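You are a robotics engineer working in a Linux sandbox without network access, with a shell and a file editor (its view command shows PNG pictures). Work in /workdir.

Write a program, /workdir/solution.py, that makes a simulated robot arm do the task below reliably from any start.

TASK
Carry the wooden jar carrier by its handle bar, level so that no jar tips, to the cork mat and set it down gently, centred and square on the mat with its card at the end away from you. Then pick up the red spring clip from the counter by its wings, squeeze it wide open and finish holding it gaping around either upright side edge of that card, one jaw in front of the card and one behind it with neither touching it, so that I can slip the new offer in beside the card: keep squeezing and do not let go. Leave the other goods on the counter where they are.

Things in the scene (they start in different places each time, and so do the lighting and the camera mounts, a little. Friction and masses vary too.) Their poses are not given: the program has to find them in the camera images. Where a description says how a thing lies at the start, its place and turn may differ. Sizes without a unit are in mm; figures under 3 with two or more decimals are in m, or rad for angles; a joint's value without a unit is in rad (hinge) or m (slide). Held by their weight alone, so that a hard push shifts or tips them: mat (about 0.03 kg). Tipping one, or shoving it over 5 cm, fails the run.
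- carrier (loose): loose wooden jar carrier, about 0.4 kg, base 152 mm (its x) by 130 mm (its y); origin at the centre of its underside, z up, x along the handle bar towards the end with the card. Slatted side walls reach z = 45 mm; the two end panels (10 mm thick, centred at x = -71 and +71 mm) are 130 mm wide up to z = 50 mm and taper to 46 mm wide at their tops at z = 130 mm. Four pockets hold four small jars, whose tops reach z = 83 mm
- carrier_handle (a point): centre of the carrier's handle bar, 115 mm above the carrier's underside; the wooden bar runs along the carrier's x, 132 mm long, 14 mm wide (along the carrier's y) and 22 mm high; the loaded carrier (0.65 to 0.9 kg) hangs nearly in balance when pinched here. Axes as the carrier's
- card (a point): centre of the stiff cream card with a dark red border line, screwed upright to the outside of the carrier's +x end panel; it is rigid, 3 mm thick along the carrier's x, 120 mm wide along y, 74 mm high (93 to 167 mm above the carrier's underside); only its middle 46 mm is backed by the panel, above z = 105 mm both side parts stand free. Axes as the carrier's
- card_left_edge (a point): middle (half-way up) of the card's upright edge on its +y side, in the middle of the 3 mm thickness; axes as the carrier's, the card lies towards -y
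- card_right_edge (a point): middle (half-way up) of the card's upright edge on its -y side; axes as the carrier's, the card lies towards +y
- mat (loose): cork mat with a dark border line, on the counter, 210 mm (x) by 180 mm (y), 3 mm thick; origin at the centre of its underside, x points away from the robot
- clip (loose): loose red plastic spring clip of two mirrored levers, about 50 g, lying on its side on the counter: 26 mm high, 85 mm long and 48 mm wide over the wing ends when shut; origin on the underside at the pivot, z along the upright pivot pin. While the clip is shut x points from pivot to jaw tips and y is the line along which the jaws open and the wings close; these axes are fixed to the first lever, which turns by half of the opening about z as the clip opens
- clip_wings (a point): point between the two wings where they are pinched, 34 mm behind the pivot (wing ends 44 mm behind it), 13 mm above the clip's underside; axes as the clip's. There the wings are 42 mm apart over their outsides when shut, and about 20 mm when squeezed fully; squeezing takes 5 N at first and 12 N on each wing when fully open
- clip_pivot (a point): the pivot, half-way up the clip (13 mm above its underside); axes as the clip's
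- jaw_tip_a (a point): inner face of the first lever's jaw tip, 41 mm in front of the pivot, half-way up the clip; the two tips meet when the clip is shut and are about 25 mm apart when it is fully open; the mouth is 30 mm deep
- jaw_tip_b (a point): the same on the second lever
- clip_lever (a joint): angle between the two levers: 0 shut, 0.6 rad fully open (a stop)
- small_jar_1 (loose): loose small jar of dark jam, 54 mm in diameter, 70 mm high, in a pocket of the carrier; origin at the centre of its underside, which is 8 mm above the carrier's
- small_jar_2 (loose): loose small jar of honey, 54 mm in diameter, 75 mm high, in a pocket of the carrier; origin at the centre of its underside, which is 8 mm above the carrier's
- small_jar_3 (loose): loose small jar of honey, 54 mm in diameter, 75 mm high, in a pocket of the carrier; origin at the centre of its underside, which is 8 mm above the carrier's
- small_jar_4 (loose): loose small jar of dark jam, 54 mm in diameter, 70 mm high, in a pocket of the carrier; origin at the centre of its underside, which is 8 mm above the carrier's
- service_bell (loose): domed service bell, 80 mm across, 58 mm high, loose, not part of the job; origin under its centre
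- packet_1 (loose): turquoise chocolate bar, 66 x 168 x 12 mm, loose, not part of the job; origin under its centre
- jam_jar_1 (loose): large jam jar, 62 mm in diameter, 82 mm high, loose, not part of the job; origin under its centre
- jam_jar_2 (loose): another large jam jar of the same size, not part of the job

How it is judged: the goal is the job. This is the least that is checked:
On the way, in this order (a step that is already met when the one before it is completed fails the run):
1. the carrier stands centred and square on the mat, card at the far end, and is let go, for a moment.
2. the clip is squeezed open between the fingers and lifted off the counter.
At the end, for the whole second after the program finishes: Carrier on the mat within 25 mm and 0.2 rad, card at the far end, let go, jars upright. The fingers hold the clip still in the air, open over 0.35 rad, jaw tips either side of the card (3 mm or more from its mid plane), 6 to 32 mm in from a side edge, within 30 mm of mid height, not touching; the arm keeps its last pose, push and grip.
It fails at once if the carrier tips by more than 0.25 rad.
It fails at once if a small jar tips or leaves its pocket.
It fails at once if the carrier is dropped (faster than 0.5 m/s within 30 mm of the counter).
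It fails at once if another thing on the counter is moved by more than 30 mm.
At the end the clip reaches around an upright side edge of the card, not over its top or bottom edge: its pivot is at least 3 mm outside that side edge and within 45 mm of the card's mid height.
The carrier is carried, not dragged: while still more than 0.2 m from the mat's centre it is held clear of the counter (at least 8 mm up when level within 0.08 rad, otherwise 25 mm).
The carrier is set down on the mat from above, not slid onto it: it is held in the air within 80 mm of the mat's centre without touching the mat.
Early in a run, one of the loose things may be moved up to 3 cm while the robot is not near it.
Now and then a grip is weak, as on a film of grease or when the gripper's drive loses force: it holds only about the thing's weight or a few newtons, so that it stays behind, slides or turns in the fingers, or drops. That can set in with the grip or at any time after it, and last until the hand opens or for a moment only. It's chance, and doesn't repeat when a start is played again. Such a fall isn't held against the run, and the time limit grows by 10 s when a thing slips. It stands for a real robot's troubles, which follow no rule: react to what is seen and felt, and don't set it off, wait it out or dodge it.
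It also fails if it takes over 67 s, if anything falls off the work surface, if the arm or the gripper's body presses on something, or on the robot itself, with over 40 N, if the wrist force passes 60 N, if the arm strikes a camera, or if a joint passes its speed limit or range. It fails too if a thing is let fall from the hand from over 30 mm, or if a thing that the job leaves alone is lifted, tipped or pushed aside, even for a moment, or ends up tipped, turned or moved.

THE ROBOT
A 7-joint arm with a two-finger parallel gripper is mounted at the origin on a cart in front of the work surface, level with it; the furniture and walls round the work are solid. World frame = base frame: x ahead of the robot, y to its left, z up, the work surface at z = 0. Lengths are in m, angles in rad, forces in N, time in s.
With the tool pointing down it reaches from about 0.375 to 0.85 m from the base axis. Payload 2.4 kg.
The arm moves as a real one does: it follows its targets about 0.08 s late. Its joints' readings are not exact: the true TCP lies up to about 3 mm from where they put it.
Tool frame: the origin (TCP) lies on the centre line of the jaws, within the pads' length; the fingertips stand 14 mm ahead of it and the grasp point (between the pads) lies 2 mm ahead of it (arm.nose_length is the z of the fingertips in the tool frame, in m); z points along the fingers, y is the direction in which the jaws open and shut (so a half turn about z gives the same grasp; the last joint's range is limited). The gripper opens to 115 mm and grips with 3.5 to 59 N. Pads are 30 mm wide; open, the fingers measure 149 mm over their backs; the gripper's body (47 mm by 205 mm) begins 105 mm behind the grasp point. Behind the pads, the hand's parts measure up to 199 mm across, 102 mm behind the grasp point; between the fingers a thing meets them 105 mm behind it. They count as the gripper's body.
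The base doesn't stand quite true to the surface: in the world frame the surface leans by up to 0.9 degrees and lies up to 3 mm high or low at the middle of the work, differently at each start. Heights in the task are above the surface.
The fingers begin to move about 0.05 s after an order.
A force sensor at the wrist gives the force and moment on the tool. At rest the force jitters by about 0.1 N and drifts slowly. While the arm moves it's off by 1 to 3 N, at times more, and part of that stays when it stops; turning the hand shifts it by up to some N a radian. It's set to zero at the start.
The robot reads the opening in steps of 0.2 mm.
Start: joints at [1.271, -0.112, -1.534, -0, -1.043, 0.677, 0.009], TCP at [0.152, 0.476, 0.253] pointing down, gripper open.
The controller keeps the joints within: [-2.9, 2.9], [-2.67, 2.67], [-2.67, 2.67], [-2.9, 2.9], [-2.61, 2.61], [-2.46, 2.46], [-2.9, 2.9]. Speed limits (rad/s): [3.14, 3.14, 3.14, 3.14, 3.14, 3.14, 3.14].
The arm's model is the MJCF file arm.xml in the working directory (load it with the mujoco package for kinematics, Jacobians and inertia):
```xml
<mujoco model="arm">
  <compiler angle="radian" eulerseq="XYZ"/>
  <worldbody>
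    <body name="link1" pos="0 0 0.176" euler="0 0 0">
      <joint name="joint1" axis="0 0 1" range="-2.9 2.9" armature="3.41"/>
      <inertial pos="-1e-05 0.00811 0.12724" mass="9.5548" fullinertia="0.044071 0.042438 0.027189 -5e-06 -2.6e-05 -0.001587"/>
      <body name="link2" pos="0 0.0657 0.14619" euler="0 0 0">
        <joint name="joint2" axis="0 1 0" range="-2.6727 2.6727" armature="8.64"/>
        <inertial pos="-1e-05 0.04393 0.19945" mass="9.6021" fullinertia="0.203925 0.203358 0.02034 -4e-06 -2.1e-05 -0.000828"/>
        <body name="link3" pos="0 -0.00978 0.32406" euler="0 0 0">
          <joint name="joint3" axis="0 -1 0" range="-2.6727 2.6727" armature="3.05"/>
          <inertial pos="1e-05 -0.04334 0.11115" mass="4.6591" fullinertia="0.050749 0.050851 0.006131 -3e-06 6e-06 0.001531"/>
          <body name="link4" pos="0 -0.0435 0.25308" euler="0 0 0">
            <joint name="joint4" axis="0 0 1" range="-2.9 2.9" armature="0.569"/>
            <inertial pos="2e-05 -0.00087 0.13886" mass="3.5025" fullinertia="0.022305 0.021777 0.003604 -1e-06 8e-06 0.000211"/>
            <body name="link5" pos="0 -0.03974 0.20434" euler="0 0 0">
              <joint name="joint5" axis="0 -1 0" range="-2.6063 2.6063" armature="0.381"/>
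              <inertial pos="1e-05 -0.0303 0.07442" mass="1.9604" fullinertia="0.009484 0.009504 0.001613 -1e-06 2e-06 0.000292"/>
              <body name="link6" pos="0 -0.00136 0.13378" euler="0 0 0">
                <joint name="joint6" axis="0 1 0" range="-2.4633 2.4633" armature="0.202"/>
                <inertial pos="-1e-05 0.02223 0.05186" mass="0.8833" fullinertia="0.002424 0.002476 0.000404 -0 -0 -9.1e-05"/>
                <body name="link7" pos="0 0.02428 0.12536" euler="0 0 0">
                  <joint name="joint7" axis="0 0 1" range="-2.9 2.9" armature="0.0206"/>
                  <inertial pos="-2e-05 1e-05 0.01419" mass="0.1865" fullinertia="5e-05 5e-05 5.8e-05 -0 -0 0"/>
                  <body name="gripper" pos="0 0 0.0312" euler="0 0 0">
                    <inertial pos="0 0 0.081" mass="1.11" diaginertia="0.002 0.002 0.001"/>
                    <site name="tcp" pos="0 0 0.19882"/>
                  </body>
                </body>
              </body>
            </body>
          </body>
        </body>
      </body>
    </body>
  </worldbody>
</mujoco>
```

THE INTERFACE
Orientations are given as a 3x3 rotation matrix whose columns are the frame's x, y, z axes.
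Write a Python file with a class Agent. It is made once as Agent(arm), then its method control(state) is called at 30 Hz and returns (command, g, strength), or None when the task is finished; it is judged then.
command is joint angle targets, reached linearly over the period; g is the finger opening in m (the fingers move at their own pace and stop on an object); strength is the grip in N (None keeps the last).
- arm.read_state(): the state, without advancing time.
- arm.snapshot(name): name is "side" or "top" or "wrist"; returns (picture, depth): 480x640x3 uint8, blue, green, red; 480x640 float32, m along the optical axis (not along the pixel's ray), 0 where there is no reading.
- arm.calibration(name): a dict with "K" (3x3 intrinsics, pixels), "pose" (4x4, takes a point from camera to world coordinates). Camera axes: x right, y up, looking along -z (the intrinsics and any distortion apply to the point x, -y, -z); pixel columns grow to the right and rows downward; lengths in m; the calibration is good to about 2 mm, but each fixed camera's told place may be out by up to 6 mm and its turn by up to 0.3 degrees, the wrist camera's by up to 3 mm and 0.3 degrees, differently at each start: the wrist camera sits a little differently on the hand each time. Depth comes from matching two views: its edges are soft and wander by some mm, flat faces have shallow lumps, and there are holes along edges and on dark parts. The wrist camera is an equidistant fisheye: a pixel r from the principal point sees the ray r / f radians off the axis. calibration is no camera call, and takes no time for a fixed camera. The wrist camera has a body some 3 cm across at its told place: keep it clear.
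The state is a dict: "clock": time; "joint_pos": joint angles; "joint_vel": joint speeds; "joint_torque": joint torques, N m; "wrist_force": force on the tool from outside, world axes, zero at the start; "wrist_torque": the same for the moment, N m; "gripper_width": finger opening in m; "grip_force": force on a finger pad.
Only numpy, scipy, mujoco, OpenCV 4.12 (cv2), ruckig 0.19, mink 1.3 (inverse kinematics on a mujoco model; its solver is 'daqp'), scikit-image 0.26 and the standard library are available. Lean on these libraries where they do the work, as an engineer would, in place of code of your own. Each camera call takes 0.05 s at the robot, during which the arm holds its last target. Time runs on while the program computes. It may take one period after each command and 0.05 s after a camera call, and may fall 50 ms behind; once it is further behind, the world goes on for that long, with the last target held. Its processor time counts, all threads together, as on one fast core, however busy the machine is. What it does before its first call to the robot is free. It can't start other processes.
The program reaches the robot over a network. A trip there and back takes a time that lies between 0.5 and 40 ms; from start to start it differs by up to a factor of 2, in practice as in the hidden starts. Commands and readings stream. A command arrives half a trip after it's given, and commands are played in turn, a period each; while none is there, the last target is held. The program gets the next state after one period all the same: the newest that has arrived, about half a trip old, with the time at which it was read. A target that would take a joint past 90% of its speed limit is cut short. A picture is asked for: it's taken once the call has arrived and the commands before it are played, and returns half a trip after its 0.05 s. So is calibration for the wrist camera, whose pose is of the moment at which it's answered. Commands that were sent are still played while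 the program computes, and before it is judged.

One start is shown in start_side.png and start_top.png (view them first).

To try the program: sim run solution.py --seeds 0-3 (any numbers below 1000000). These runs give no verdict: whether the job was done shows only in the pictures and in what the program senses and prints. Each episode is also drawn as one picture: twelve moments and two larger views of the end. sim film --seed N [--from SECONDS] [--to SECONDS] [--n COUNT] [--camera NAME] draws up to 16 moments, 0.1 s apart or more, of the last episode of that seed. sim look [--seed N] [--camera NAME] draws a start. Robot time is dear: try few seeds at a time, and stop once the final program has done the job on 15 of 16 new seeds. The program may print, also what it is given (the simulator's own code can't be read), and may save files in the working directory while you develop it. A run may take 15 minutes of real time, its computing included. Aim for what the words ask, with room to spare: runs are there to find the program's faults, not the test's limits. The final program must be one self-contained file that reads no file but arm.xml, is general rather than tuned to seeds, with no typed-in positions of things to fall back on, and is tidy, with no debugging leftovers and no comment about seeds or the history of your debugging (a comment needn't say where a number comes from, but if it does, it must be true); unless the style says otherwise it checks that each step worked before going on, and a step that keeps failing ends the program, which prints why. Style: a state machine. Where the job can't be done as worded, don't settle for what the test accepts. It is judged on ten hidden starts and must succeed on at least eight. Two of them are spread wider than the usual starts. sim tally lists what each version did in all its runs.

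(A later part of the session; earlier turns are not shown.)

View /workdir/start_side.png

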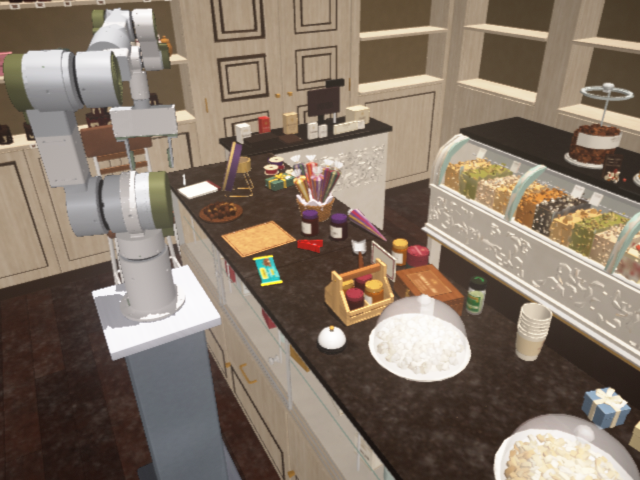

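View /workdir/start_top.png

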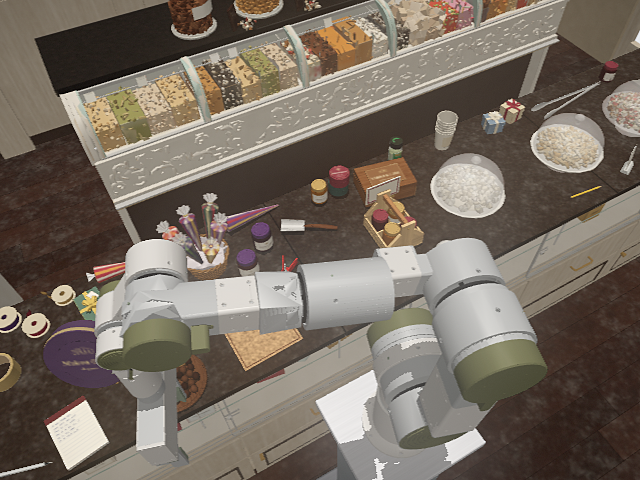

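```bash
cd /workdir; cat > solution.py <<'E'
"""Carry the jar carrier to the cork mat, then hold the clip open around the card's edge.

The job is a state machine (Agent). Each state is a generator that yields once per
control period and returns the next state. All things are found with the wrist camera.

Frames: poses are 4x4 matrices in the counter frame, which is the base frame levelled
onto the measured counter top. The hand frame has its origin at the TCP, z up the wrist,
y along the jaws' travel and x towards the wrist camera's side. Units: m, rad, N, s.
"""
from collections import Counter, deque, namedtuple
from enum import Enum

import cv2
import mink
import mujoco
import numpy as np
from ruckig import ControlInterface, InputParameter, Ruckig, Synchronization, Trajectory
from scipy.optimize import least_squares
from scipy.spatial.transform import Rotation

DT = 1 / 30

# Hand
TOOL_TO_HAND = np.diag([-1.0, 1.0, -1.0, 1.0])
FULL_OPENING = 0.115
FINGER_THICKNESS = 0.017
PAD_HALF_WIDTH = 0.015
WRIST_TURN_LIMIT = 2.82

# Things. A box is (centre, half sizes) in the frame of its thing.
MAT_HALF = np.array([0.105, 0.090])
MAT_TOP = 0.003
BAR = ((0, 0, 0.115), (0.066, 0.007, 0.011))
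CARD = ((0.0775, 0, 0.130), (0.0015, 0.060, 0.037))
CARRIER_BOUNDS = ((0.0015, 0, 0.0835), (0.0775, 0.065, 0.0835))
JAR_CENTRE = np.array([0.033, 0.031])
JAR_RADIUS = 0.027
CLIP_HEIGHT = 0.026
CLIP_LEVER = np.array([[0.041, 0.0035], [0.018, 0.008], [0, 0.009], [-0.044, 0.022]])
CLIP_BOUNDS = ((0, 0, 0.013), (0.045, 0.025, 0.013))
JAW_LENGTH = 0.041

# How the job is done
SURVEY_RADIUS, SURVEY_HEIGHT = 0.53, 0.36
SURVEY_BEARINGS = (0.43, 0.0, -0.43)
HOVER_HEIGHT = 0.22
BAR_GRASP_HEIGHT = 0.107
BAR_OPENING, BAR_GRIP = 0.050, 55.0
CARRY_CLEARANCE = 0.035
CLIP_OPENING, CLIP_GRIP = 0.064, 35.0
PINCH_BEHIND_PIVOT = 0.027      # puts the flats on both sides of the pads' groove on the wings
PINCH_TIP_HEIGHT = 0.005
CLIP_WIDE_OPEN = 0.48
SQUEEZED_WIDTH = (0.014, 0.027)
JAW_STANDOFF, JAW_DEPTH = 0.014, 0.018
MAX_VISITS = 5

# Limits as (linear, angular) pairs
Pace = namedtuple('Pace', 'velocity acceleration jerk')
BRISK = Pace((0.50, 2.0), (1.5, 5.0), (9.0, 30.0))
STEADY = Pace((0.30, 1.8), (0.8, 4.0), (5.0, 25.0))
SLOW = Pace((0.08, 0.5), (0.5, 2.0), (4.0, 15.0))
CREEP = Pace((0.012, 0.2), (0.3, 1.0), (4.0, 10.0))


class JobFailed(Exception):
    """The job cannot go on; the message says why."""


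# ---------------------------------------------------------------- geometry

def pose(x=0.0, y=0.0, z=0.0, yaw=0.0, pitch=0.0, roll=0.0):
    T = np.eye(4)
    T[:3, :3] = Rotation.from_euler('ZYX', [yaw, pitch, roll]).as_matrix()
    T[:3, 3] = x, y, z
    return T


def coordinates(T):
    """Inverse of pose(), with the yaw within half a turn of the bearing from the base."""
    yaw, pitch, roll = Rotation.from_matrix(T[:3, :3]).as_euler('ZYX')
    bearing = np.arctan2(T[1, 3], T[0, 3])
    return np.r_[T[:3, 3], bearing + wrap(yaw - bearing), pitch, roll]


def wrap(angle):
    return (angle + np.pi) % (2 * np.pi) - np.pi


def yaw_of(T):
    return np.arctan2(T[1, 0], T[0, 0])


def tilt_of(T):
    return np.arccos(min(1.0, T[2, 2]))


def levelled(T):
    return pose(*T[:3, 3], yaw_of(T))


def at_height(T, z):
    return pose(z=z - T[2, 3]) @ T


def relative(frame, T):
    return np.linalg.solve(frame, T)


def into(frame, points):
    return (points - frame[:3, 3]) @ frame[:3, :3]


def out_of(frame, points):
    return points @ frame[:3, :3].T + frame[:3, 3]


def box_distance(points, box):
    """Signed distance from points to a box or rectangle, negative inside."""
    d = np.abs(points - box[0]) - box[1]
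    return np.linalg.norm(np.maximum(d, 0), axis=-1) + np.minimum(d.max(axis=-1), 0)


def thinned(points, cell):
    """One point per occupied cube of the given size."""
    keys = np.floor(points / cell).astype(np.int64) @ np.array([1 << 40, 1 << 20, 1])
    return points[np.unique(keys, return_index=True)[1]]


def at_most(points, count):
    return points[np.linspace(0, len(points) - 1, min(count, len(points))).astype(int)]


def hand_boxes(opening):
    """Fingers, body, camera and wrist, in the hand frame."""
    finger_y = (opening + FINGER_THICKNESS) / 2
    finger_half = (PAD_HALF_WIDTH, FINGER_THICKNESS / 2, 0.057)
    return [((0, finger_y, 0.043), finger_half), ((0, -finger_y, 0.043), finger_half),
            ((0, 0, 0.15), (0.0235, 0.1025, 0.05)), ((0.055, 0, 0.185), (0.035, 0.02, 0.025)),
            ((0, 0, 0.30), (0.06, 0.06, 0.10))]


def clearance(waypoints, boxes, obstacles):
    """Least distance between obstacle points and boxes that move through the waypoints."""
    way = np.array([coordinates(T) for T in waypoints])
    near = np.all((obstacles[:, :2] > way[:, :2].min(0) - 0.25)
                  & (obstacles[:, :2] < way[:, :2].max(0) + 0.25), axis=1)
    obstacles = obstacles[near]
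    least = 0.1
    for a, b in zip(way, way[1:]):
        travel = np.linalg.norm(b[:3] - a[:3]) + 0.1 * abs(b[3] - a[3])
        for c in np.linspace(a, b, 2 + int(travel / 0.025)):
            local = into(pose(*c), obstacles)
            local = local[(np.abs(local[:, :2]).max(axis=1) < 0.14) & (local[:, 2] > -0.05)]
            least = min([least] + [box_distance(local, box).min(initial=1) for box in boxes])
    return least


# ---------------------------------------------------------------- perception

class View:
    """One wrist picture with a counter-frame point for every pixel."""

    def __init__(self, picture, depth, rays, camera, hand, opening):
        depth = np.where(depth > 0, depth, cv2.medianBlur(depth, 3))
        self.camera, self.hand, self.rays = camera, hand, rays
        self.colour = picture.astype(np.int16)
        in_camera = rays * depth[..., None]
        self.points = cv2.transform(in_camera, camera[:3])
        self.in_hand = cv2.transform(in_camera, relative(hand, camera)[:3])
        x, y, z = cv2.split(self.in_hand)
        fingers = (np.abs(x) < 0.022) & (np.abs(y) > opening / 2 - 0.001) & (z > -0.02)
        own = (depth > 0) & (fingers | (z > 0.085))
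        kernel = np.ones((3, 3), np.uint8)
        self.valid = (depth > 0) & (cv2.dilate(own.astype(np.uint8), kernel, iterations=3) == 0)
        self.solid = self.valid & (cv2.morphologyEx(depth, cv2.MORPH_GRADIENT, kernel) < 0.012)

    def cloud(self):
        return self.points[::2, ::2][self.solid[::2, ::2]]

    def red(self):
        blue, green, red = cv2.split(self.colour)
        return self.valid & (red > 60) & (red > 3 * green) & (red > 3 * blue)

    def mat_and_counter(self):
        """Masks of the cork-coloured and of the other pixels at counter height."""
        blue, green, red = cv2.split(self.colour)
        low = self.valid & (np.abs(self.points[..., 2]) < 0.008)
        cork = ((green - blue > 38) & (red >= green)).astype(np.uint8)
        cork = cv2.morphologyEx(cork, cv2.MORPH_CLOSE, np.ones((7, 7), np.uint8)) > 0
        return low & cork, low & ~cork

    def on_plane(self, mask, z):
        """Where the rays of the masked pixels meet a level plane."""
        rays = self.rays[mask] @ self.camera[:3, :3].T
        return self.camera[:3, 3] + rays * ((z - self.camera[2, 3]) / rays[:, 2:])


class Grid:
    """Plan view of a square of the counter, for coarse template searches."""
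    CELL = 0.005

    def __init__(self, centre, half):
        self.corner = np.asarray(centre) - half
        self.size = int(2 * half / self.CELL)

    def occupancy(self, points):
        cells = np.floor((points[:, :2] - self.corner) / self.CELL).astype(int)
        cells = cells[np.all((cells >= 0) & (cells < self.size), axis=1)]
        image = np.zeros((self.size, self.size), np.float32)
        image[cells[:, 0], cells[:, 1]] = 1
        return image

    def search(self, image, template, reach):
        """Best (pose, score) of a template, given as a function of points, over half a turn."""
        n = int(reach / self.CELL)
        offsets = np.moveaxis(np.mgrid[-n:n + 1, -n:n + 1], 0, -1) * self.CELL
        best = (None, -np.inf)
        for yaw in np.arange(-np.pi / 2, np.pi / 2, np.pi / 20):
            kernel = template(offsets @ pose(yaw=yaw)[:2, :2]).astype(np.float32)
            scores = cv2.matchTemplate(image, kernel, cv2.TM_CCORR) / kernel[kernel > 0].sum()
            cell = np.unravel_index(scores.argmax(), scores.shape)
            if scores[cell] > best[1]:
                xy = self.corner + (np.array(cell) + n + 0.5) * self.CELL
                best = (pose(*xy, 0, yaw), scores[cell])
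        return best


def robust_fit(residuals, start, scale):
    return least_squares(residuals, start, loss='cauchy', f_scale=scale, x_scale=0.01,
                         max_nfev=20, ftol=1e-4).x


def fit_counter(points):
    """Frame on the counter top, from points seen on and about it."""
    points = at_most(points[np.abs(points[:, 2]) < 0.025], 3000)
    if len(points) < 500:
        raise JobFailed('the counter top is not in view')
    basis = np.c_[points[:, :2], np.ones(len(points))]
    sx, sy, z = robust_fit(lambda w: basis @ w - points[:, 2], np.zeros(3), 0.001)
    return pose(z=z, pitch=-np.arctan(sx), roll=np.arctan(sy))


def camera_offset(view):
    """Error of the camera's told place, from where the open pads appear in the hand frame."""
    p = view.in_hand.reshape(-1, 3)
    p = p[(np.abs(p[:, 0]) < 0.025) & (p[:, 2] > 0) & (p[:, 2] < 0.04)]
    pads = [p[np.abs(p[:, 1] - side * FULL_OPENING / 2) < 0.012] for side in (1, -1)]
    if min(map(len, pads)) < 200:
        return np.zeros(3)
    front = np.mean([np.percentile(pad[:, 0], 90) for pad in pads])
    middle = (np.percentile(pads[0][:, 1], 5) + np.percentile(pads[1][:, 1], 95)) / 2
    return np.array([front - PAD_HALF_WIDTH, middle, 0])


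def find_mat(views, grid):
    """Pose of the mat's top, fitted to its visible outline, or None."""
    def template(xy):
        d = box_distance(xy, (0, MAT_HALF))
        return np.where(d < 0, np.where(d > -0.03, 1, 0.2), np.where(d < 0.02, -1, 0))

    cork, bare, outline = [], [], []
    for view in views:
        mat, counter = view.mat_and_counter()
        cork.append(view.points[::2, ::2][mat[::2, ::2]])
        bare.append(view.points[::2, ::2][counter[::2, ::2]])
        beside = cv2.dilate(counter.astype(np.uint8), np.ones((3, 3), np.uint8)) > 0
        outline.append(view.on_plane(mat & beside, MAT_TOP))
    cork, bare, outline = map(np.vstack, (cork, bare, outline))
    mat, _ = grid.search(grid.occupancy(cork) - grid.occupancy(bare), template, 0.165)

    def distance(T, points):
        return box_distance(into(T, points)[:, :2], (0, MAT_HALF))

    outline = at_most(outline[np.abs(distance(mat, outline)) < 0.02], 800)
    if len(outline) < 100:
        return None
    for scale in (0.005, 0.001):
        step = robust_fit(lambda v: distance(mat @ pose(v[0], v[1], 0, v[2]), outline),
                          np.zeros(3), scale)
        mat = mat @ pose(step[0], step[1], 0, step[2])
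    on_side = np.abs(np.abs(into(mat, outline)[:, :2]) - MAT_HALF) < 0.003
    if on_side.sum(axis=0).min() < 25 or on_side.any(axis=1).mean() < 0.5:
        return None
    return at_height(mat if mat[0, 0] > 0 else mat @ pose(yaw=np.pi), MAT_TOP)


def carrier_distance(p):
    """Distance from carrier-frame points to the bar, card, end panels and jar lids."""
    x, y, z = np.abs(p[:, 0]), np.abs(p[:, 1]), p[:, 2]
    panels = np.max([np.abs(x - 0.071) - 0.005, z - 0.130,
                     0.885 * (y - 0.023 - 0.525 * (0.130 - z))], axis=0)
    lid_height = np.where(p[:, 0] * p[:, 1] > 0, 0.078, 0.083)
    lids = np.maximum(np.hypot(x - JAR_CENTRE[0], y - JAR_CENTRE[1]) - JAR_RADIUS, z - lid_height)
    return np.min([box_distance(p, BAR), box_distance(p, CARD), panels, lids], axis=0)


def fit_carrier(cloud, guess):
    """Carrier pose refined from a guess and the share of points that fit it, or (None, 0)."""
    middle = pose(z=0.11)
    for scale in (0.005, 0.0015):
        local = into(guess, cloud)
        local = local[box_distance(local, ((0, 0, 0.13), (0.095, 0.072, 0.06))) < 0]
        upper = local[:, 2] > 0.095
        if upper.sum() < 60:
            return None, 0.0
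        local = np.vstack([at_most(local[upper], 500), at_most(local[~upper], 200)])

        def shift(v):
            return middle @ pose(*v[:3], *(10 * v[3:])) @ pose(z=-middle[2, 3])

        step = shift(robust_fit(lambda v: carrier_distance(into(shift(v), local)),
                                np.zeros(6), scale))
        guess = guess @ step
    share = np.mean(np.abs(carrier_distance(into(step, local))) < 0.003)
    return (guess, share) if share > 0.6 else (None, 0.0)


def find_carrier(cloud, grid):
    """Pose of the standing carrier, or None."""
    def template(xy):
        bar = box_distance(xy, (0, BAR[1][:2])) < 0
        lids = np.linalg.norm(np.abs(xy) - JAR_CENTRE, axis=-1) < 0.8 * JAR_RADIUS
        return np.dstack([3.0 * bar - lids, 1.0 * lids - bar])

    z = cloud[:, 2]
    cloud = cloud[(z > 0.05) & (z < 0.21)]
    z = cloud[:, 2]
    layers = [cloud[(z > 0.112) & (z < 0.16)], cloud[(z > 0.068) & (z < 0.108)]]
    guess, score = grid.search(np.dstack([grid.occupancy(p) for p in layers]), template, 0.075)
    if score < 0.35:
        return None
    local = into(guess, cloud)
    bar = local[box_distance(local[:, :2], (0, (0.04, 0.01))) < 0]
    guess = at_height(guess, np.percentile(bar[:, 2], 80) - BAR[0][2] - BAR[1][2])
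    card = local[(np.abs(local[:, :2]).max(axis=1) < 0.095) & (local[:, 2] > guess[2, 3] + 0.142)]
    if len(card) and np.median(card[:, 0]) < 0:
        guess = guess @ pose(yaw=np.pi)
    return fit_carrier(cloud, guess)[0]


def carrier_points(carrier):
    """Points that fill the carrier's upper parts and side walls."""
    p = np.mgrid[-0.0775:0.078:0.005, -0.065:0.066:0.005, 0.042:0.168:0.005].reshape(3, -1).T
    p = p[(np.abs(carrier_distance(p)) < 0.002) | (p[:, 2] < 0.045)]
    return out_of(carrier, p)


def clip_distance(xy, opening):
    """Distance from clip-frame points to the centre lines of the levers and their hub."""
    lever = np.vstack([CLIP_LEVER @ pose(yaw=opening / 2)[:2, :2].T, [0, 0]])
    starts, ends = lever[[0, 1, 2, 2]], lever[[1, 2, 3, 4]]
    spans = ends - starts
    offsets = np.c_[xy[:, 0], np.abs(xy[:, 1])][:, None] - starts
    along = np.clip((offsets * spans).sum(-1) / (spans ** 2).sum(-1), 0, 1)
    return np.linalg.norm(offsets - along[..., None] * spans, axis=-1).min(axis=1)


Clip = namedtuple('Clip', 'pose opening error')


def fit_clip(points, guess, opening=None):
    """Clip fitted to red points, or None. Its x axis bisects the jaws. It is shut unless
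    a guess of its opening is given."""
    local = into(guess, points)
    if len(local) < 60:
        return None
    sample = at_most(local, 400)

    def residuals(v):
        xy = into(pose(v[0], v[1], 0, 10 * v[2]), sample)[:, :2]
        return clip_distance(xy, opening + 10 * v[3] if opening else 0.0)

    v = robust_fit(residuals, np.zeros(4 if opening else 3), 0.003)
    error = np.sqrt(np.mean(np.minimum(residuals(v), 0.01) ** 2))
    opening = opening + 10 * v[3] if opening else 0.0
    clip = guess @ pose(v[0], v[1], 0, 10 * v[2])
    local = into(clip, points)
    local = local[clip_distance(local[:, :2], opening) < 0.005]
    hub, jaws = local[np.abs(local[:, 0]) < 0.008], local[local[:, 0] > 0.025]
    if min(len(hub), len(jaws)) < 8:
        return None
    tip = (CLIP_LEVER[0] @ pose(yaw=opening / 2)[:2, :2].T)[0]
    hub_top, jaw_top = (np.percentile(p[:, 2], 85) for p in (hub, jaws))
    droop = np.arctan2(hub_top - jaw_top, np.median(jaws[:, 0]))
    clip = clip @ pose(np.percentile(jaws[:, 0], 98) - tip, 0, hub_top, pitch=droop)
    return Clip(clip @ pose(z=-CLIP_HEIGHT), opening, error)


def find_clip(view):
    """The shut clip lying on its side, or None."""
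    z = view.points[..., 2]
    red = view.red() & (z > 0.006) & (z < 0.055)
    joined = cv2.dilate(red.astype(np.uint8), np.ones((7, 7), np.uint8))
    count, labels, stats, _ = cv2.connectedComponentsWithStats(joined)
    fits = []
    for label in 1 + np.flatnonzero(stats[1:, cv2.CC_STAT_AREA] > 300):
        points = view.points[red & (labels == label)].astype(float)
        centre = points[:, :2].mean(axis=0)
        axis = np.linalg.eigh(np.cov(points[:, :2].T))[1][:, 1]
        if 0.065 < np.ptp(points[:, :2] @ axis) < 0.11:
            fits += [fit_clip(points, pose(*centre, 0, np.arctan2(axis[1], axis[0]) + turn))
                     for turn in (0, np.pi)]
    fits = [fit for fit in fits if fit and fit.error < 0.003]
    return min(fits, key=lambda fit: fit.error, default=None)


def find_held_clip(view, guess):
    """The open clip in the fingers, near its guessed pose, or None."""
    points = view.points[view.red()].astype(float)
    around = ((0.02, 0, 0.013), (0.045, 0.03, 0.035))
    clip = fit_clip(points[box_distance(into(guess, points), around) < 0], guess, opening=0.55)
    return clip if clip and clip.error < 0.003 else None


def find_card_edge(view, guess):
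    """Pose of a side edge of the card (x into the card), refined from a guess, or None."""
    local = into(guess, view.points[view.valid & ~view.red()])
    top = local[box_distance(local, ((0.015, 0, 0.034), (0.035, 0.012, 0.009))) < 0]
    if len(top) < 40:
        return None
    across = np.median(top[:, 1])
    top = top[np.abs(top[:, 1] - across) < 0.003]
    return guess @ pose(np.percentile(top[:, 0], 1), across)


# ---------------------------------------------------------------- arm

class Robot:
    """Hand motion, gripper, force sensing and wrist camera. Motions are generators."""

    def __init__(self, arm):
        self.arm = arm
        model = mujoco.MjModel.from_xml_path('arm.xml')
        self.configuration = mink.Configuration(model)
        self.reach_task = mink.FrameTask('tcp', 'site', position_cost=1.0, orientation_cost=0.5)
        self.posture_task = mink.PostureTask(model, cost=[0, 0.01, 0.01, 0.01, 0.01, 0.01, 0])
        self.limits = [mink.ConfigurationLimit(model)]
        self.planner = Ruckig(6)
        self.counter = np.eye(4)
        self.forces = deque(maxlen=8)
        self.opening, self.grip = FULL_OPENING, 20.0

        self.reading = arm.read_state()
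        self.joints = np.array(self.reading['joint_pos'])
        self.posture_task.set_target(self.joints)
        self.target = coordinates(self.hand_at(self.joints))
        self.mount = None
        K = arm.calibration('wrist')['K']
        pixels = np.mgrid[:480, :640][::-1].transpose(1, 2, 0)
        xy = (pixels - K[:2, 2]) / np.diag(K)[:2]
        angle = np.linalg.norm(xy, axis=-1, keepdims=True) + 1e-9
        self.rays = np.dstack([xy * np.tan(angle) / angle * [1, -1],
                               -np.ones((480, 640))]).astype(np.float32)

    def update(self, reading):
        self.reading = reading
        self.forces.append(np.array(reading['wrist_force']))

    @property
    def width(self):
        return self.reading['gripper_width']

    @property
    def hand(self):
        return self.hand_at(self.reading['joint_pos'])

    def force(self, samples=3):
        return np.mean(list(self.forces)[-samples:], axis=0)

    def hand_at(self, joints):
        self.configuration.update(np.asarray(joints))
        tool = self.configuration.get_transform_frame_to_world('tcp', 'site').as_matrix()
        return relative(self.counter, tool @ TOOL_TO_HAND)

    def solve(self, hand, joints, iterations):
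        self.configuration.update(joints)
        self.reach_task.set_target(mink.SE3.from_matrix(self.counter @ hand @ TOOL_TO_HAND))
        for _ in range(iterations):
            step = mink.solve_ik(self.configuration, [self.reach_task, self.posture_task],
                                 1.0, 'daqp', damping=1e-6, limits=self.limits)
            self.configuration.integrate_inplace(step, 1.0)
        return self.configuration.q.copy()

    def can_reach(self, hand):
        x, y, _, yaw = coordinates(hand)[:4]
        joints = self.joints.copy()
        joints[0] = np.arctan2(y, x)
        joints[6] = np.clip(joints[0] - yaw, -WRIST_TURN_LIMIT, WRIST_TURN_LIMIT)
        joints = self.solve(hand, joints, 12)
        miss = np.abs(relative(hand, self.hand_at(joints)) - np.eye(4)).max()
        return miss < 0.002 and abs(joints[6]) < WRIST_TURN_LIMIT

    def set_counter(self, counter):
        self.counter = counter
        self.target = coordinates(self.hand_at(self.joints))

    def move(self, hand, pace=BRISK, stop_if=None):
        """Move in a straight line. Brakes and returns False once stop_if() is true."""
        plan = InputParameter(6)
        plan.synchronization = Synchronization.Phase
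        plan.max_velocity, plan.max_acceleration, plan.max_jerk = (
            np.repeat(limit, 3).tolist() for limit in pace)
        plan.current_position = self.target.tolist()
        plan.target_position = coordinates(hand).tolist()
        for sample in self.samples(plan):
            yield from self.follow(sample[0])
            if stop_if and stop_if():
                plan.current_position, plan.current_velocity, plan.current_acceleration = sample
                plan.control_interface = ControlInterface.Velocity
                plan.synchronization = Synchronization.No
                plan.max_acceleration = np.repeat(BRISK.acceleration, 3).tolist()
                plan.max_jerk = (3 * np.repeat(BRISK.jerk, 3)).tolist()
                for braking in self.samples(plan):
                    yield from self.follow(braking[0])
                return False
        return True

    def samples(self, plan):
        trajectory = Trajectory(6)
        self.planner.calculate(plan, trajectory)
        times = DT * np.arange(1, np.ceil(trajectory.duration / DT) + 1)
        return [trajectory.at_time(min(t, trajectory.duration)) for t in times]

    def follow(self, target):
        self.target = np.array(target)
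        self.joints = self.solve(pose(*self.target), self.joints, 2)
        yield

    def move_to_height(self, z, pace=BRISK, stop_if=None):
        return (yield from self.move(at_height(pose(*self.target), z), pace, stop_if))

    def wait(self, seconds):
        for _ in range(round(seconds / DT)):
            yield

    def settle(self):
        yield from self.wait(0.17)
        for _ in range(12):
            if np.abs(self.reading['joint_vel']).max() < 0.012:
                break
            yield

    def set_fingers(self, opening, grip=None):
        """Order an opening and wait until the fingers have stopped."""
        self.opening, self.grip = opening, grip or self.grip
        widths = deque(maxlen=5)
        yield from self.wait(0.1)
        for _ in range(60):
            yield
            widths.append(self.width)
            if len(widths) == widths.maxlen and np.ptp(widths) < 0.0005:
                break

    def bump_detector(self, limit):
        """A test for the wrist force having left its present value by more than the limit."""
        rest = self.force(5)
        return lambda: np.linalg.norm(self.force(2) - rest) > limit

    def shoot(self):
        """Come to rest and take a wrist picture; returns (picture, depth, joints, width)."""
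        yield from self.settle()
        if self.mount is None:
            camera = relative(self.counter, self.arm.calibration('wrist')['pose'])
            self.mount = relative(self.hand_at(self.arm.read_state()['joint_pos']), camera)
        picture, depth = self.arm.snapshot('wrist')
        self.reading = self.arm.read_state()
        return picture, depth, self.reading['joint_pos'], self.width

    def develop(self, shot):
        picture, depth, joints, width = shot
        hand = self.hand_at(joints)
        return View(picture, depth, self.rays, hand @ self.mount, hand, width)

    def look(self):
        return self.develop((yield from self.shoot()))


# ---------------------------------------------------------------- the job

class State(Enum):
    """Each value names the Agent method that runs the state."""
    SURVEY = 'survey'
    LOCATE_CARRIER = 'locate_carrier'
    GRASP_CARRIER = 'grasp_carrier'
    CARRY = 'carry'
    SET_DOWN = 'set_down'
    RELEASE_CARRIER = 'release_carrier'
    LOCATE_CLIP = 'locate_clip'
    GRASP_CLIP = 'grasp_clip'
    LAY_CLIP_DOWN = 'lay_clip_down'
    BRING_CLIP = 'bring_clip'
    STRADDLE_CARD = 'straddle_card'
    RECOVER_CLIP = 'recover_clip'
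    DONE = 'done'


class Agent:
    def __init__(self, arm):
        self.robot = Robot(arm)
        self.mat = self.carrier = self.clip = self.edge = None
        self.goods = None           # points on everything that must be left alone
        self.held = None            # pose of the held thing in the hand frame
        self.tare = self.weight = 0.0
        self.pinch = None           # hand pose at which the clip is taken
        self.lay_pose = None        # hand pose at which the clip can be laid down
        self.trouble = 'no cause noted'
        self.machine = self.run()

    def control(self, state):
        self.robot.update(state)
        try:
            next(self.machine)
        except StopIteration:
            return None
        except JobFailed as failure:
            print(f'Job abandoned: {failure}')
            return None
        return self.robot.joints, self.robot.opening, self.robot.grip

    def run(self):
        state, visits = State.SURVEY, Counter()
        while state is not State.DONE:
            visits[state] += 1
            if visits[state] > MAX_VISITS + (state is State.LOCATE_CARRIER):
                raise JobFailed(f'{state.name} keeps failing: {self.trouble}')
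            state = yield from getattr(self, state.value)()
        print('Job done: the carrier is on the mat and the clip gapes around the card.')

    def retry(self, state, trouble):
        self.trouble = trouble
        print(f'{self.robot.reading["clock"]:.1f} s: {trouble}; going to {state.name}')
        return state

    # ------------------------------------------------------------ looking about

    def survey(self):
        """Scan the reachable counter from above for its top, the things and the goods."""
        robot = self.robot
        robot.opening = FULL_OPENING
        first = self.goods is None
        x, y, z, yaw = robot.target[:4]
        yield from robot.move(pose(x, y, SURVEY_HEIGHT, yaw))
        shots = []
        for bearing in SURVEY_BEARINGS:
            xy = SURVEY_RADIUS * np.array([np.cos(bearing), np.sin(bearing)])
            yield from robot.move(pose(*xy, SURVEY_HEIGHT))
            shots.append((yield from robot.shoot()))
        if first:
            view = robot.develop(shots[1])
            robot.mount[:3, 3] -= camera_offset(view)
            robot.set_counter(fit_counter(view.cloud()))
        views = [robot.develop(shot) for shot in shots]
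        cloud = np.vstack([view.cloud() for view in views])
        grid = Grid((SURVEY_RADIUS, 0), 0.65)
        self.mat, self.carrier = find_mat(views, grid), find_carrier(cloud, grid)
        clip = min(filter(None, map(find_clip, views)), key=lambda fit: fit.error, default=None)
        self.clip = clip and clip.pose
        self.goods = np.empty((0, 3))
        missing = [name for name in ('mat', 'carrier', 'clip') if getattr(self, name) is None]
        if missing:
            return self.retry(State.SURVEY, f'cannot find the {" or the ".join(missing)}')
        self.note_goods(cloud)
        return State.LOCATE_CARRIER

    def note_goods(self, cloud):
        """Add what stands on the counter, other than carrier and clip, to the goods."""
        points = thinned(cloud[cloud[:, 2] > 0.007], 0.006)
        for thing, bounds in ((self.carrier, CARRIER_BOUNDS), (self.clip, CLIP_BOUNDS)):
            points = points[box_distance(into(thing, points), bounds) > 0.008]
        self.goods = thinned(np.vstack([points, self.goods]), 0.006)

    def obstacles(self):
        return np.vstack([self.goods, carrier_points(self.carrier)])

    def fly_to(self, hand):
        """Take the empty hand to a pose above the counter, over any tall goods on the way."""
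        robot = self.robot
        start = pose(*robot.target)
        tall = self.goods[self.goods[:, 2] > HOVER_HEIGHT - 0.06]
        if clearance([start, hand], hand_boxes(robot.opening), tall) < 0.01:
            yield from robot.move_to_height(SURVEY_HEIGHT)
            yield from robot.move(at_height(hand, SURVEY_HEIGHT))
        yield from robot.move(hand)

    # ------------------------------------------------------------ the carrier

    def locate_carrier(self):
        """Look at the carrier from close by, and judge whether it stands well on the mat."""
        robot = self.robot
        robot.opening = FULL_OPENING
        hover = at_height(levelled(self.carrier) @ pose(x=-0.025), HOVER_HEIGHT)
        if not robot.can_reach(hover):
            raise JobFailed('the carrier is out of reach')
        yield from self.fly_to(hover)
        view = yield from robot.look()
        carrier = find_carrier(view.cloud(), Grid(self.carrier[:2, 3], 0.25))
        if carrier is None:
            return self.retry(State.SURVEY, 'the carrier is not where it was')
        self.carrier = carrier
        self.note_goods(view.cloud())
        if np.linalg.norm(carrier[:2, 3] - self.mat[:2, 3]) > 0.1:
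            return State.GRASP_CARRIER
        self.track_mat(view)
        offset = relative(self.mat, carrier)
        if np.hypot(*offset[:2, 3]) > 0.010 or abs(yaw_of(offset)) > 0.06 or tilt_of(offset) > 0.06:
            return self.retry(State.GRASP_CARRIER, 'the carrier is not centred and square')
        return State.LOCATE_CLIP

    def track_mat(self, view):
        mat = find_mat([view], Grid(self.mat[:2, 3], 0.23))
        if mat is not None:
            self.mat = mat

    def load(self, samples=3):
        return self.tare - self.robot.force(samples)[2]

    def carrier_slipping(self):
        return self.robot.width < 0.008 or self.load() < 0.4 * self.weight

    def measure_held_carrier(self, view):
        """Update the carrier's pose, also in the hand; False if it is not seen there."""
        carrier, _ = fit_carrier(view.cloud(), view.hand @ self.held)
        if carrier is not None:
            self.carrier, self.held = carrier, relative(view.hand, carrier)
        return carrier is not None

    def grasp_carrier(self):
        """Pinch the bar, lift a little and check that the carrier hangs in the fingers."""
        robot = self.robot
        robot.opening = BAR_OPENING
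        grasp = self.carrier @ pose(z=BAR_GRASP_HEIGHT)
        if tilt_of(grasp) < 0.04:
            grasp = levelled(grasp)
        yield from robot.move(grasp @ pose(z=0.085))
        yield from robot.set_fingers(BAR_OPENING)
        if not (yield from robot.move(grasp, STEADY, robot.bump_detector(10))):
            return self.retry(State.RELEASE_CARRIER, 'bumped on the way down to the bar')
        yield from robot.settle()
        self.tare = robot.force(4)[2]
        yield from robot.set_fingers(0, BAR_GRIP)
        if not 0.009 < robot.width < 0.020:
            return self.retry(State.RELEASE_CARRIER, 'the bar is not between the fingers')
        self.held = relative(grasp, self.carrier)
        height = self.held[2, 3]
        rise = 0.015 + 0.1 * tilt_of(grasp)
        yield from robot.move(pose(z=rise) @ levelled(grasp), SLOW)
        view = yield from robot.look()
        self.weight = self.load(4)
        seen = self.measure_held_carrier(view)
        if self.weight < 4 or not seen or self.held[2, 3] < height - 0.005:
            return self.retry(State.SET_DOWN, 'the carrier did not come up with the hand')
        return State.CARRY

    def plan_carry(self):
        """Carrier poses to pass through, on the way that needs the least height."""
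        start, goal = coordinates(levelled(self.carrier)), coordinates(self.mat)
        clip = out_of(self.clip, np.array([[x, y, CLIP_HEIGHT] for x, y in CLIP_LEVER]
                                          + [[x, -y, CLIP_HEIGHT] for x, y in CLIP_LEVER]))
        points = np.vstack([self.goods, clip])
        points = points[np.linalg.norm(points[:, :2] - (start + goal)[:2] / 2, axis=1) < 0.5]
        footprint = (CARRIER_BOUNDS[0][:2], CARRIER_BOUNDS[1][:2])

        def gap(c):
            return box_distance(into(pose(*c), points)[:, :2], footprint)

        # Things that stand close beside either end only count if the way comes closer still.
        margin = np.clip(np.minimum(gap(start), gap(goal)) - 0.003, 0, 0.015)
        best = None
        for bow in (0, -0.03, 0.03, -0.06):
            middle = (start + goal) / 2 + [bow, 0, 0, 0, 0, 0]
            way = [start, middle, goal] if bow else [start, goal]
            samples = np.vstack([np.linspace(a, b, 24 // (len(way) - 1)) for a, b in zip(way, way[1:])])
            passed = np.min([gap(c) for c in samples], axis=0) < margin
            height = points[passed, 2].max(initial=MAT_TOP) + CARRY_CLEARANCE
            if best is None or height < best[0] - 0.03:
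                best = height, way
        return [at_height(pose(*c), best[0]) for c in best[1]]

    def carry(self):
        robot = self.robot
        for waypoint in self.plan_carry():
            hand = waypoint @ np.linalg.inv(self.held)
            while not (yield from robot.move(hand, STEADY, self.carrier_slipping)):
                yield from robot.settle()
                if self.carrier_slipping():
                    return self.retry(State.RELEASE_CARRIER, 'the carrier slipped out')
        view = yield from robot.look()
        if self.carrier_slipping():
            return self.retry(State.RELEASE_CARRIER, 'the carrier slipped out')
        self.measure_held_carrier(view)
        self.track_mat(view)
        above = at_height(self.mat, MAT_TOP + 0.02)
        yield from robot.move(above @ np.linalg.inv(self.held), STEADY, self.carrier_slipping)
        return State.SET_DOWN

    def set_down(self):
        """Lower the carrier until what is under it takes its weight."""
        robot = self.robot

        def supported():
            return self.load(1) < max(2.0, 0.4 * self.weight)

        touch = robot.target[2] - (pose(*robot.target) @ self.held)[2, 3]
        if robot.target[2] > touch + 0.007 and not supported():
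            yield from robot.move_to_height(touch + 0.007, SLOW, supported)
        for _ in range(MAX_VISITS):
            yield from robot.move_to_height(touch - 0.008, CREEP, supported)
            yield from robot.settle()
            if supported():
                return State.RELEASE_CARRIER
            touch = min(touch, robot.target[2])
        raise JobFailed('the carrier does not come to rest when lowered')

    def release_carrier(self):
        robot = self.robot
        if self.held is not None:
            self.carrier = levelled(robot.hand @ self.held)
        self.held = None
        yield from robot.set_fingers(BAR_OPENING)
        yield from robot.move_to_height(max(HOVER_HEIGHT, robot.target[2]))
        return State.LOCATE_CARRIER

    # ------------------------------------------------------------ the clip

    def pinch_pose(self, clip, lean, reverse):
        """Hand pose on the wings, leaning along the clip, the camera over jaws or wings."""
        nose = self.robot.arm.nose_length
        height = PINCH_TIP_HEIGHT + nose * np.cos(lean) + PAD_HALF_WIDTH * abs(np.sin(lean))
        back = PINCH_BEHIND_PIVOT - (height - CLIP_HEIGHT / 2) * np.tan(lean)
        return clip @ pose(-back, 0, height, pitch=lean) @ pose(yaw=np.pi * reverse)

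    def plan_pinch(self, clip, obstacles):
        """(hand pose, room) of the most upright pinch with room about it, or (None, 0).
        The camera goes over the jaws if the wrist can turn that far."""
        best = (None, 0.0)
        for reverse in (False, True):
            for lean in (0, -0.15, 0.15, -0.3, 0.3, -0.45, 0.45):
                hand = self.pinch_pose(clip, lean, reverse)
                if not self.robot.can_reach(hand):
                    if lean == 0:
                        break
                    continue
                room = clearance([pose(z=0.08) @ hand, hand], hand_boxes(CLIP_OPENING), obstacles)
                if room > 0.008:
                    return hand, room
                if room > best[1] + 0.002:
                    best = (hand, room)
        return best

    def locate_clip(self):
        """Look at the clip from straight above, turned as for the pinch, and plan the pinch."""
        robot = self.robot
        robot.opening = CLIP_OPENING
        for _ in range(3):
            hover = at_height(self.pinch_pose(self.clip, 0, False), HOVER_HEIGHT)
            if not robot.can_reach(hover):
                hover = hover @ pose(x=2 * PINCH_BEHIND_PIVOT, yaw=np.pi)
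            yield from self.fly_to(hover)
            view = yield from robot.look()
            clip = find_clip(view)
            if clip is None:
                break
            shift = relative(self.clip, clip.pose)
            self.clip = levelled(clip.pose)
            if np.hypot(*shift[:2, 3]) < 0.04 and abs(yaw_of(shift)) < 0.5:
                self.note_goods(view.cloud())
                self.pinch, _ = self.plan_pinch(self.clip, self.obstacles())
                if self.pinch is None:
                    raise JobFailed('there is no room for the hand about the clip')
                return State.GRASP_CLIP
        return self.retry(State.SURVEY, 'the clip is not where it was')

    def clip_slipping(self):
        return not SQUEEZED_WIDTH[0] < self.robot.width < SQUEEZED_WIDTH[1]

    def measure_held_clip(self, view):
        """Update the clip's pose in the hand; False unless it is level there and wide open."""
        clip = find_held_clip(view, levelled(view.hand @ self.held))
        if clip is None or clip.opening < CLIP_WIDE_OPEN or self.clip_slipping():
            return False
        if tilt_of(clip.pose) > 0.2:
            return False
        tips = clip.pose @ pose(JAW_LENGTH, 0, CLIP_HEIGHT / 2)
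        self.held = relative(view.hand, levelled(tips) @ pose(-JAW_LENGTH, 0, -CLIP_HEIGHT / 2))
        return True

    def grasp_clip(self):
        """Squeeze the wings, lift a little and check that the clip came up wide open."""
        robot = self.robot
        self.lay_pose = self.pinch
        self.held = relative(self.pinch, self.clip)
        yield from robot.move(at_height(self.pinch, HOVER_HEIGHT))
        bumped = robot.bump_detector(10)
        if not ((yield from robot.move(pose(z=0.035) @ self.pinch, STEADY, bumped))
                and (yield from robot.move(self.pinch, SLOW, bumped))):
            yield from robot.move_to_height(HOVER_HEIGHT)
            return self.retry(State.LOCATE_CLIP, 'bumped on the way down to the clip')
        yield from robot.settle()
        yield from robot.set_fingers(0, CLIP_GRIP)
        if self.clip_slipping():
            return self.retry(State.LAY_CLIP_DOWN, 'the clip did not squeeze open')
        yield from robot.move(pose(z=0.015) @ self.pinch, STEADY)
        if self.held[0, 0] < 0:
            self.lay_pose = self.plan_turn()
            return self.retry(State.LAY_CLIP_DOWN, 'the jaws point away from the camera')
        if not self.measure_held_clip((yield from robot.look())):
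            return self.retry(State.LAY_CLIP_DOWN, 'the clip did not come up level and open')
        return State.BRING_CLIP

    def plan_turn(self):
        """Hand pose that lays the clip where it can be pinched with the camera over its jaws."""
        obstacles = self.obstacles()
        best = (self.pinch, 0.0)
        for turn in (0.8, -0.8, 1.3, -1.3):
            clip = self.clip @ pose(yaw=turn)
            lay, again = clip @ np.linalg.inv(self.held), self.pinch_pose(clip, 0, False)
            if not (self.robot.can_reach(lay) and self.robot.can_reach(again)):
                continue
            room = min(clearance([self.pinch, lay], hand_boxes(CLIP_OPENING), obstacles),
                       clearance([self.clip, clip], [CLIP_BOUNDS], obstacles))
            if room > best[1] + 0.003:
                best = (lay, room)
            if room > 0.012:
                break
        return best[0]

    def travel_with_clip(self, hand, stop_if=None):
        """Go up, across at the lowest height that is clear, and down to a hand pose."""
        robot = self.robot
        start, obstacles = pose(*robot.target), self.obstacles()
        jaws = (self.held[:3, 3] + 0.02 * self.held[:3, 0] + [0, 0, CLIP_HEIGHT / 2], (0.03, 0.025, 0.025))
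        lowest = max(start[2, 3], hand[2, 3] + 0.01 * (hand[2, 3] < 0.05))
        for z in [lowest] + [z for z in (0.13, HOVER_HEIGHT, SURVEY_HEIGHT) if z > lowest]:
            way = [at_height(start, z), at_height(hand, z)]
            if clearance(way, hand_boxes(robot.width) + [jaws], obstacles) > 0.006:
                break
        for waypoint in way + [pose(z=0.01 * (hand[2, 3] < 0.05)) @ hand]:
            if not (yield from robot.move(waypoint, STEADY, stop_if)):
                return False
        return True

    def lay_clip_down(self):
        """Put the clip on the counter and let go, so that it can be taken afresh."""
        robot = self.robot
        if robot.target[2] > self.lay_pose[2, 3] + 0.005:
            def lost():
                return robot.width < SQUEEZED_WIDTH[0]

            if not (yield from self.travel_with_clip(self.lay_pose, lost)):
                return State.RECOVER_CLIP
            yield from robot.move(self.lay_pose, SLOW, robot.bump_detector(6))
            yield from robot.settle()
        self.clip = levelled(pose(*robot.target) @ self.held)
        yield from robot.set_fingers(CLIP_OPENING)
        yield from robot.move_to_height(HOVER_HEIGHT)
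        return State.LOCATE_CLIP

    def hand_for_jaws(self, depth):
        """Hand pose that has the jaw tips the given way in from the card's edge."""
        return self.edge @ pose(depth - JAW_LENGTH, 0, -CLIP_HEIGHT / 2) @ np.linalg.inv(self.held)

    def bring_clip(self):
        """Take the clip to just outside the nearer side edge of the card that has room."""
        robot = self.robot
        card = levelled(self.carrier @ pose(*CARD[0]))
        edges = [card @ pose(y=side * CARD[1][1], yaw=-side * np.pi / 2) for side in (1, -1)]
        edges.sort(key=lambda edge: np.linalg.norm(edge[:2, 3] - robot.target[:2]))
        for self.edge in edges:
            way = [self.hand_for_jaws(depth) for depth in (-JAW_STANDOFF, JAW_DEPTH)]
            if (all(map(robot.can_reach, way))
                    and clearance(way, hand_boxes(robot.width), self.goods) > 0.005):
                break
        else:
            raise JobFailed('there is no room for the hand at either edge of the card')
        if not (yield from self.travel_with_clip(way[0], self.clip_slipping)):
            return self.retry(State.RECOVER_CLIP, 'the grip on the clip gave way')
        return State.STRADDLE_CARD

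    def straddle_card(self):
        """Look, and move the jaws around the edge, until the picture shows them in place."""
        robot = self.robot
        for _ in range(MAX_VISITS):
            view = yield from robot.look()
            if not self.measure_held_clip(view):
                return self.retry(State.RECOVER_CLIP, 'the clip has shifted in the fingers')
            edge = find_card_edge(view, self.edge)
            if edge is None:
                continue
            self.edge = edge
            tips = relative(edge, view.hand @ self.held) @ pose(JAW_LENGTH, 0, CLIP_HEIGHT / 2)
            depth, across, height = tips[:3, 3]
            if (abs(depth - JAW_DEPTH) < 0.004 and abs(across) < 0.0025 and abs(height) < 0.008
                    and abs(yaw_of(tips)) < 0.1):
                yield
                if not self.clip_slipping():
                    return State.DONE
            bumped = robot.bump_detector(5)
            for goal in (min(depth, JAW_DEPTH), JAW_DEPTH):
                if not (yield from robot.move(self.hand_for_jaws(goal), SLOW,
                                              lambda: self.clip_slipping() or bumped())):
                    return self.retry(State.RECOVER_CLIP, 'the clip slipped or touched the card')
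        raise JobFailed('cannot see the jaws in place around the card')

    def recover_clip(self):
        """Find out what became of the clip and choose how to go on."""
        robot = self.robot
        view = yield from robot.look()
        if robot.width < SQUEEZED_WIDTH[0]:
            self.clip = at_height(levelled(view.hand @ self.held), 0)
            yield from robot.move_to_height(max(HOVER_HEIGHT, robot.target[2]))
            robot.opening = FULL_OPENING
            clip = find_clip((yield from robot.look()))
            self.clip = levelled(clip.pose) if clip else self.clip
            return self.retry(State.LOCATE_CLIP if clip else State.SURVEY, 'the clip has fallen')
        tips = relative(self.edge, view.hand @ self.held) @ pose(JAW_LENGTH, 0, CLIP_HEIGHT / 2)
        at_card = box_distance(tips[:3, 3], ((0.02, 0, 0), (0.025, 0.02, 0.04))) < 0
        if at_card and tips[0, 3] > 0.008 and robot.width > 0.035:
            # The clip has shut on the card and holds itself there: squeeze it anew.
            yield from robot.set_fingers(robot.width + 0.01)
            yield from robot.set_fingers(0, CLIP_GRIP)
            return State.STRADDLE_CARD
        if at_card:
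            back = -(tips[0, 3] + JAW_STANDOFF) * self.edge[:3, 0]
            yield from robot.move(pose(*back) @ pose(*robot.target), SLOW)
            view = yield from robot.look()
        return State.BRING_CLIP if self.measure_held_clip(view) else State.LAY_CLIP_DOWN
E
cat > dev/hook.py <<'E'

# ---- dev hook
import pickle, glob, time, os
np.set_printoptions(precision=4,suppress=True,linewidth=200)
_A=Agent; _R=Robot; REC={'shots':[],'log':[]}; CUR={}
def _w(name):
    f=globals()[name]
    def g(*a,**k):
        t=time.process_time(); r=f(*a,**k); dt=time.process_time()-t
        if isinstance(r,Clip): s=(coordinates(r.pose),round(r.opening,3),round(r.error,4))
        elif isinstance(r,np.ndarray) and r.shape==(4,4): s=coordinates(r)
        elif name=='fit_carrier': s=(None if r[0] is None else coordinates(r[0]),round(r[1],2))
        else: s=r
        print('     ',name,s,'%dms'%(dt*1e3)); return r
    globals()[name]=g
for n in('find_mat','fit_carrier','find_clip','find_held_clip','find_card_edge','camera_offset','fit_counter'):_w(n)
_sh=Robot.shoot
def shoot(s):
    r=yield from _sh(s)
    REC['shots'].append((r,s.mount.copy(),s.counter.copy(),s.reading['clock'],CUR.get('s')));REC['rays']=s.rays
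    return r
Robot.shoot=shoot
def _ws(st):
    f=getattr(_A,st.value)
    def g(s):
        CUR['s']=st.name
        print('%.1f'%s.robot.reading['clock'],st.name,s.robot.target,'w %.4f'%s.robot.width,'F',s.robot.force(),'wt %.1f'%s.weight)
        return (yield from f(s))
    setattr(_A,st.value,g)
for st in State:
    if st is not State.DONE:_ws(st)
_pp=_A.plan_pinch
def pp(s,*a):
    r=_pp(s,*a);print('      pinch',None if r[0] is None else coordinates(r[0]),r[1]);return r
_A.plan_pinch=pp
class Agent(_A):
    def control(s,st):
        try: r=super().control(st)
        except Exception:
            import traceback;print(traceback.format_exc());r=None
        REC['log'].append((st['clock'],CUR.get('s'),s.robot.target.copy(),coordinates(s.robot.hand),st['wrist_force'],st['gripper_width'],st['grip_force'],st['joint_pos'],st['wrist_torque']))
        if r is None:
            n=len(glob.glob('dev/rec/*.pkl'));fn='dev/rec/%d_%d.pkl'%(n,os.getpid()%1000);REC['goods']=s.goods;pickle.dump(REC,open(fn,'wb'));print('saved',fn,'t',st['clock'],'w',st['gripper_width'])
        return r
E
mkdir -p dev/rec; cat > dev/go.sh <<'E'
cd /workdir; cat solution.py dev/hook.py $2 > dev/run.py; sim run dev/run.py --seeds $1
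E
cat > dev/off.py <<'E'
import sys,pickle,time;sys.path.insert(0,'/workdir');import os;os.chdir('/workdir')
from solution import *
np.set_printoptions(precision=4,suppress=True,linewidth=200)
class Arm:
    nose_length=.014
    def __init__(s,c,st):s.c=c;s.st=st
    def read_state(s):return s.st
    def calibration(s,n):return s.c
for k in range(3):
    sh,log=pickle.load(open(f'dev/s_{k}.pkl','rb'))
    r=Robot(Arm(sh[0][1],sh[0][2]));r.mount=relative(r.hand_at(sh[0][2]['joint_pos']),sh[0][1]['pose'])
    shots=[(im,d,st['joint_pos'],st['gripper_width']) for (im,d),c,st,T in sh]
    t=time.process_time()
    v=r.develop(shots[1]);o=camera_offset(v);r.mount[:3,3]-=o;r.set_counter(fit_counter(v.cloud()));print(o,coordinates(r.counter),time.process_time()-t)
    V=[r.develop(s) for s in shots];g=Grid((.53,0),.65);print(time.process_time()-t)
    for vs in [V[:3]]+[[v] for v in V]:
        t=time.process_time();m=find_mat(vs,g);t1=time.process_time();c=find_carrier(np.vstack([v.cloud() for v in vs]),g);t2=time.process_time();cl=find_clip(vs[0])
        print(None if m is None else coordinates(m)[[0,1,3]],None if c is None else coordinates(c),cl and (coordinates(cl.pose),round(cl.error,4)),'%.2f %.2f %.2f'%(t1-t,t2-t1,time.process_time()-t2))
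E
OMP_NUM_THREADS=1 python dev/off.py
```

```text
[-0.0018  0.0016  0.    ] [ 0.      0.      0.0065  0.      0.0116 -0.001 ] 0.03260526100000005
0.18308679800000016
[ 0.4667  0.2068 -0.046 ] [ 0.4478 -0.348   0.0008  0.3205  0.0022 -0.0075] None 0.09 0.34 0.05
[ 0.4671  0.2074 -0.0466] None None 0.07 0.30 0.05
[ 0.4661  0.2062 -0.0453] [ 0.4479 -0.3488  0.0007  0.3222  0.0033 -0.0172] (array([ 0.5755, -0.1054,  0.0002,  0.3426,  0.0086, -0.    ]), np.float64(0.0024)) 0.07 0.33 0.03
[ 0.4562  0.1863 -0.0446] [ 0.4463 -0.3486  0.0008  0.3111 -0.0017 -0.0023] (array([ 0.5749, -0.1077, -0.0002,  0.3441,  0.0263, -0.    ]), np.float64(0.0019)) 0.07 0.34 0.07
[ 0.4562  0.1869 -0.0472] [ 0.4466 -0.3471  0.0008  0.3097 -0.0002 -0.0004] (array([ 0.5748, -0.1076,  0.0007,  0.3455,  0.0364,  0.    ]), np.float64(0.0022)) 0.06 0.33 0.03
[ 0.4571  0.188  -0.0448] None (array([ 0.5747, -0.105 ,  0.0007,  0.3405,  0.0119,  0.    ]), np.float64(0.0023)) 0.05 0.23 0.03
[-0.0012  0.0006  0.    ] [ 0.      0.      0.0024  0.      0.0032 -0.0054] 0.037426588000000205
0.12785279900000024
[ 0.5164 -0.2425 -0.0603] [0.4467 0.2093 0.0013 0.2117 0.0012 0.0207] (array([0.4842, 0.0022, 0.0012, 1.487 , 0.0791, 0.    ]), np.float64(0.0019)) 0.07 0.29 0.03
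[ 0.5006 -0.2437 -0.0697] [ 0.4477  0.2062  0.0019  0.1968 -0.002   0.0026] (array([0.4842, 0.0022, 0.0012, 1.487 , 0.0791, 0.    ]), np.float64(0.0019)) 0.05 0.27 0.03
[ 0.5167 -0.2426 -0.0609] [ 0.4521  0.2098  0.0004  0.1955 -0.0102  0.0094] (array([ 0.4851,  0.0023, -0.0002,  1.4983,  0.0189,  0.    ]), np.float64(0.0022)) 0.05 0.27 0.04
[ 0.5165 -0.2414 -0.0682] [ 0.4513  0.2085 -0.0008  0.2187 -0.0031  0.0116] (array([ 0.7732,  0.0859,  0.0148, -1.227 ,  0.2375, -0.    ]), np.float64(0.002)) 0.06 0.27 0.05
[ 0.5165 -0.2408 -0.0655] None (array([ 0.4844,  0.0017, -0.0007,  1.4992,  0.0144,  0.    ]), np.float64(0.0022)) 0.06 0.26 0.03
[ 0.517  -0.2415 -0.0595] [ 0.4498  0.2106  0.0006  0.2044 -0.0083  0.0166] (array([0.4851, 0.0035, 0.0006, 1.5069, 0.0034, 0.    ]), np.float64(0.0021)) 0.06 0.27 0.04
[-0.0023  0.0015  0.    ] [0.     0.     0.005  0.     0.0079 0.0064] 0.02394001099999965
0.09070488899999951
[ 0.4488 -0.2889  0.1695] [ 0.47    0.132   0.0008 -0.2411 -0.0012  0.0006] None 0.07 0.30 0.03
[ 0.4506 -0.2873  0.1712] [ 0.4702  0.1318  0.0008 -0.2419 -0.0014 -0.0027] None 0.06 0.32 0.04
[ 0.4493 -0.2884  0.168 ] [ 0.4712  0.1328  0.0006 -0.24   -0.0073  0.005 ] (array([ 0.5269, -0.095 , -0.0002, -2.108 ,  0.0322,  0.    ]), np.float64(0.0016)) 0.05 0.28 0.03
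[ 0.4479 -0.2897  0.1711] [ 0.4694  0.1334  0.0006 -0.2437  0.0036  0.0142] (array([ 0.7916,  0.1014,  0.0154,  1.9338, -0.219 , -0.    ]), np.float64(0.0021)) 0.06 0.31 0.07
[ 0.4479 -0.2896  0.1716] None (array([ 0.513 , -0.0847,  0.0007, -2.114 ,  0.0188,  0.    ]), np.float64(0.002)) 0.07 0.36 0.03
[ 0.4492 -0.2887  0.171 ] [ 0.4718  0.132   0.0006 -0.2839  0.0003 -0.0081] (array([ 0.5118, -0.0863,  0.0008, -2.1168,  0.0143,  0.    ]), np.float64(0.0017)) 0.06 0.34 0.04
```

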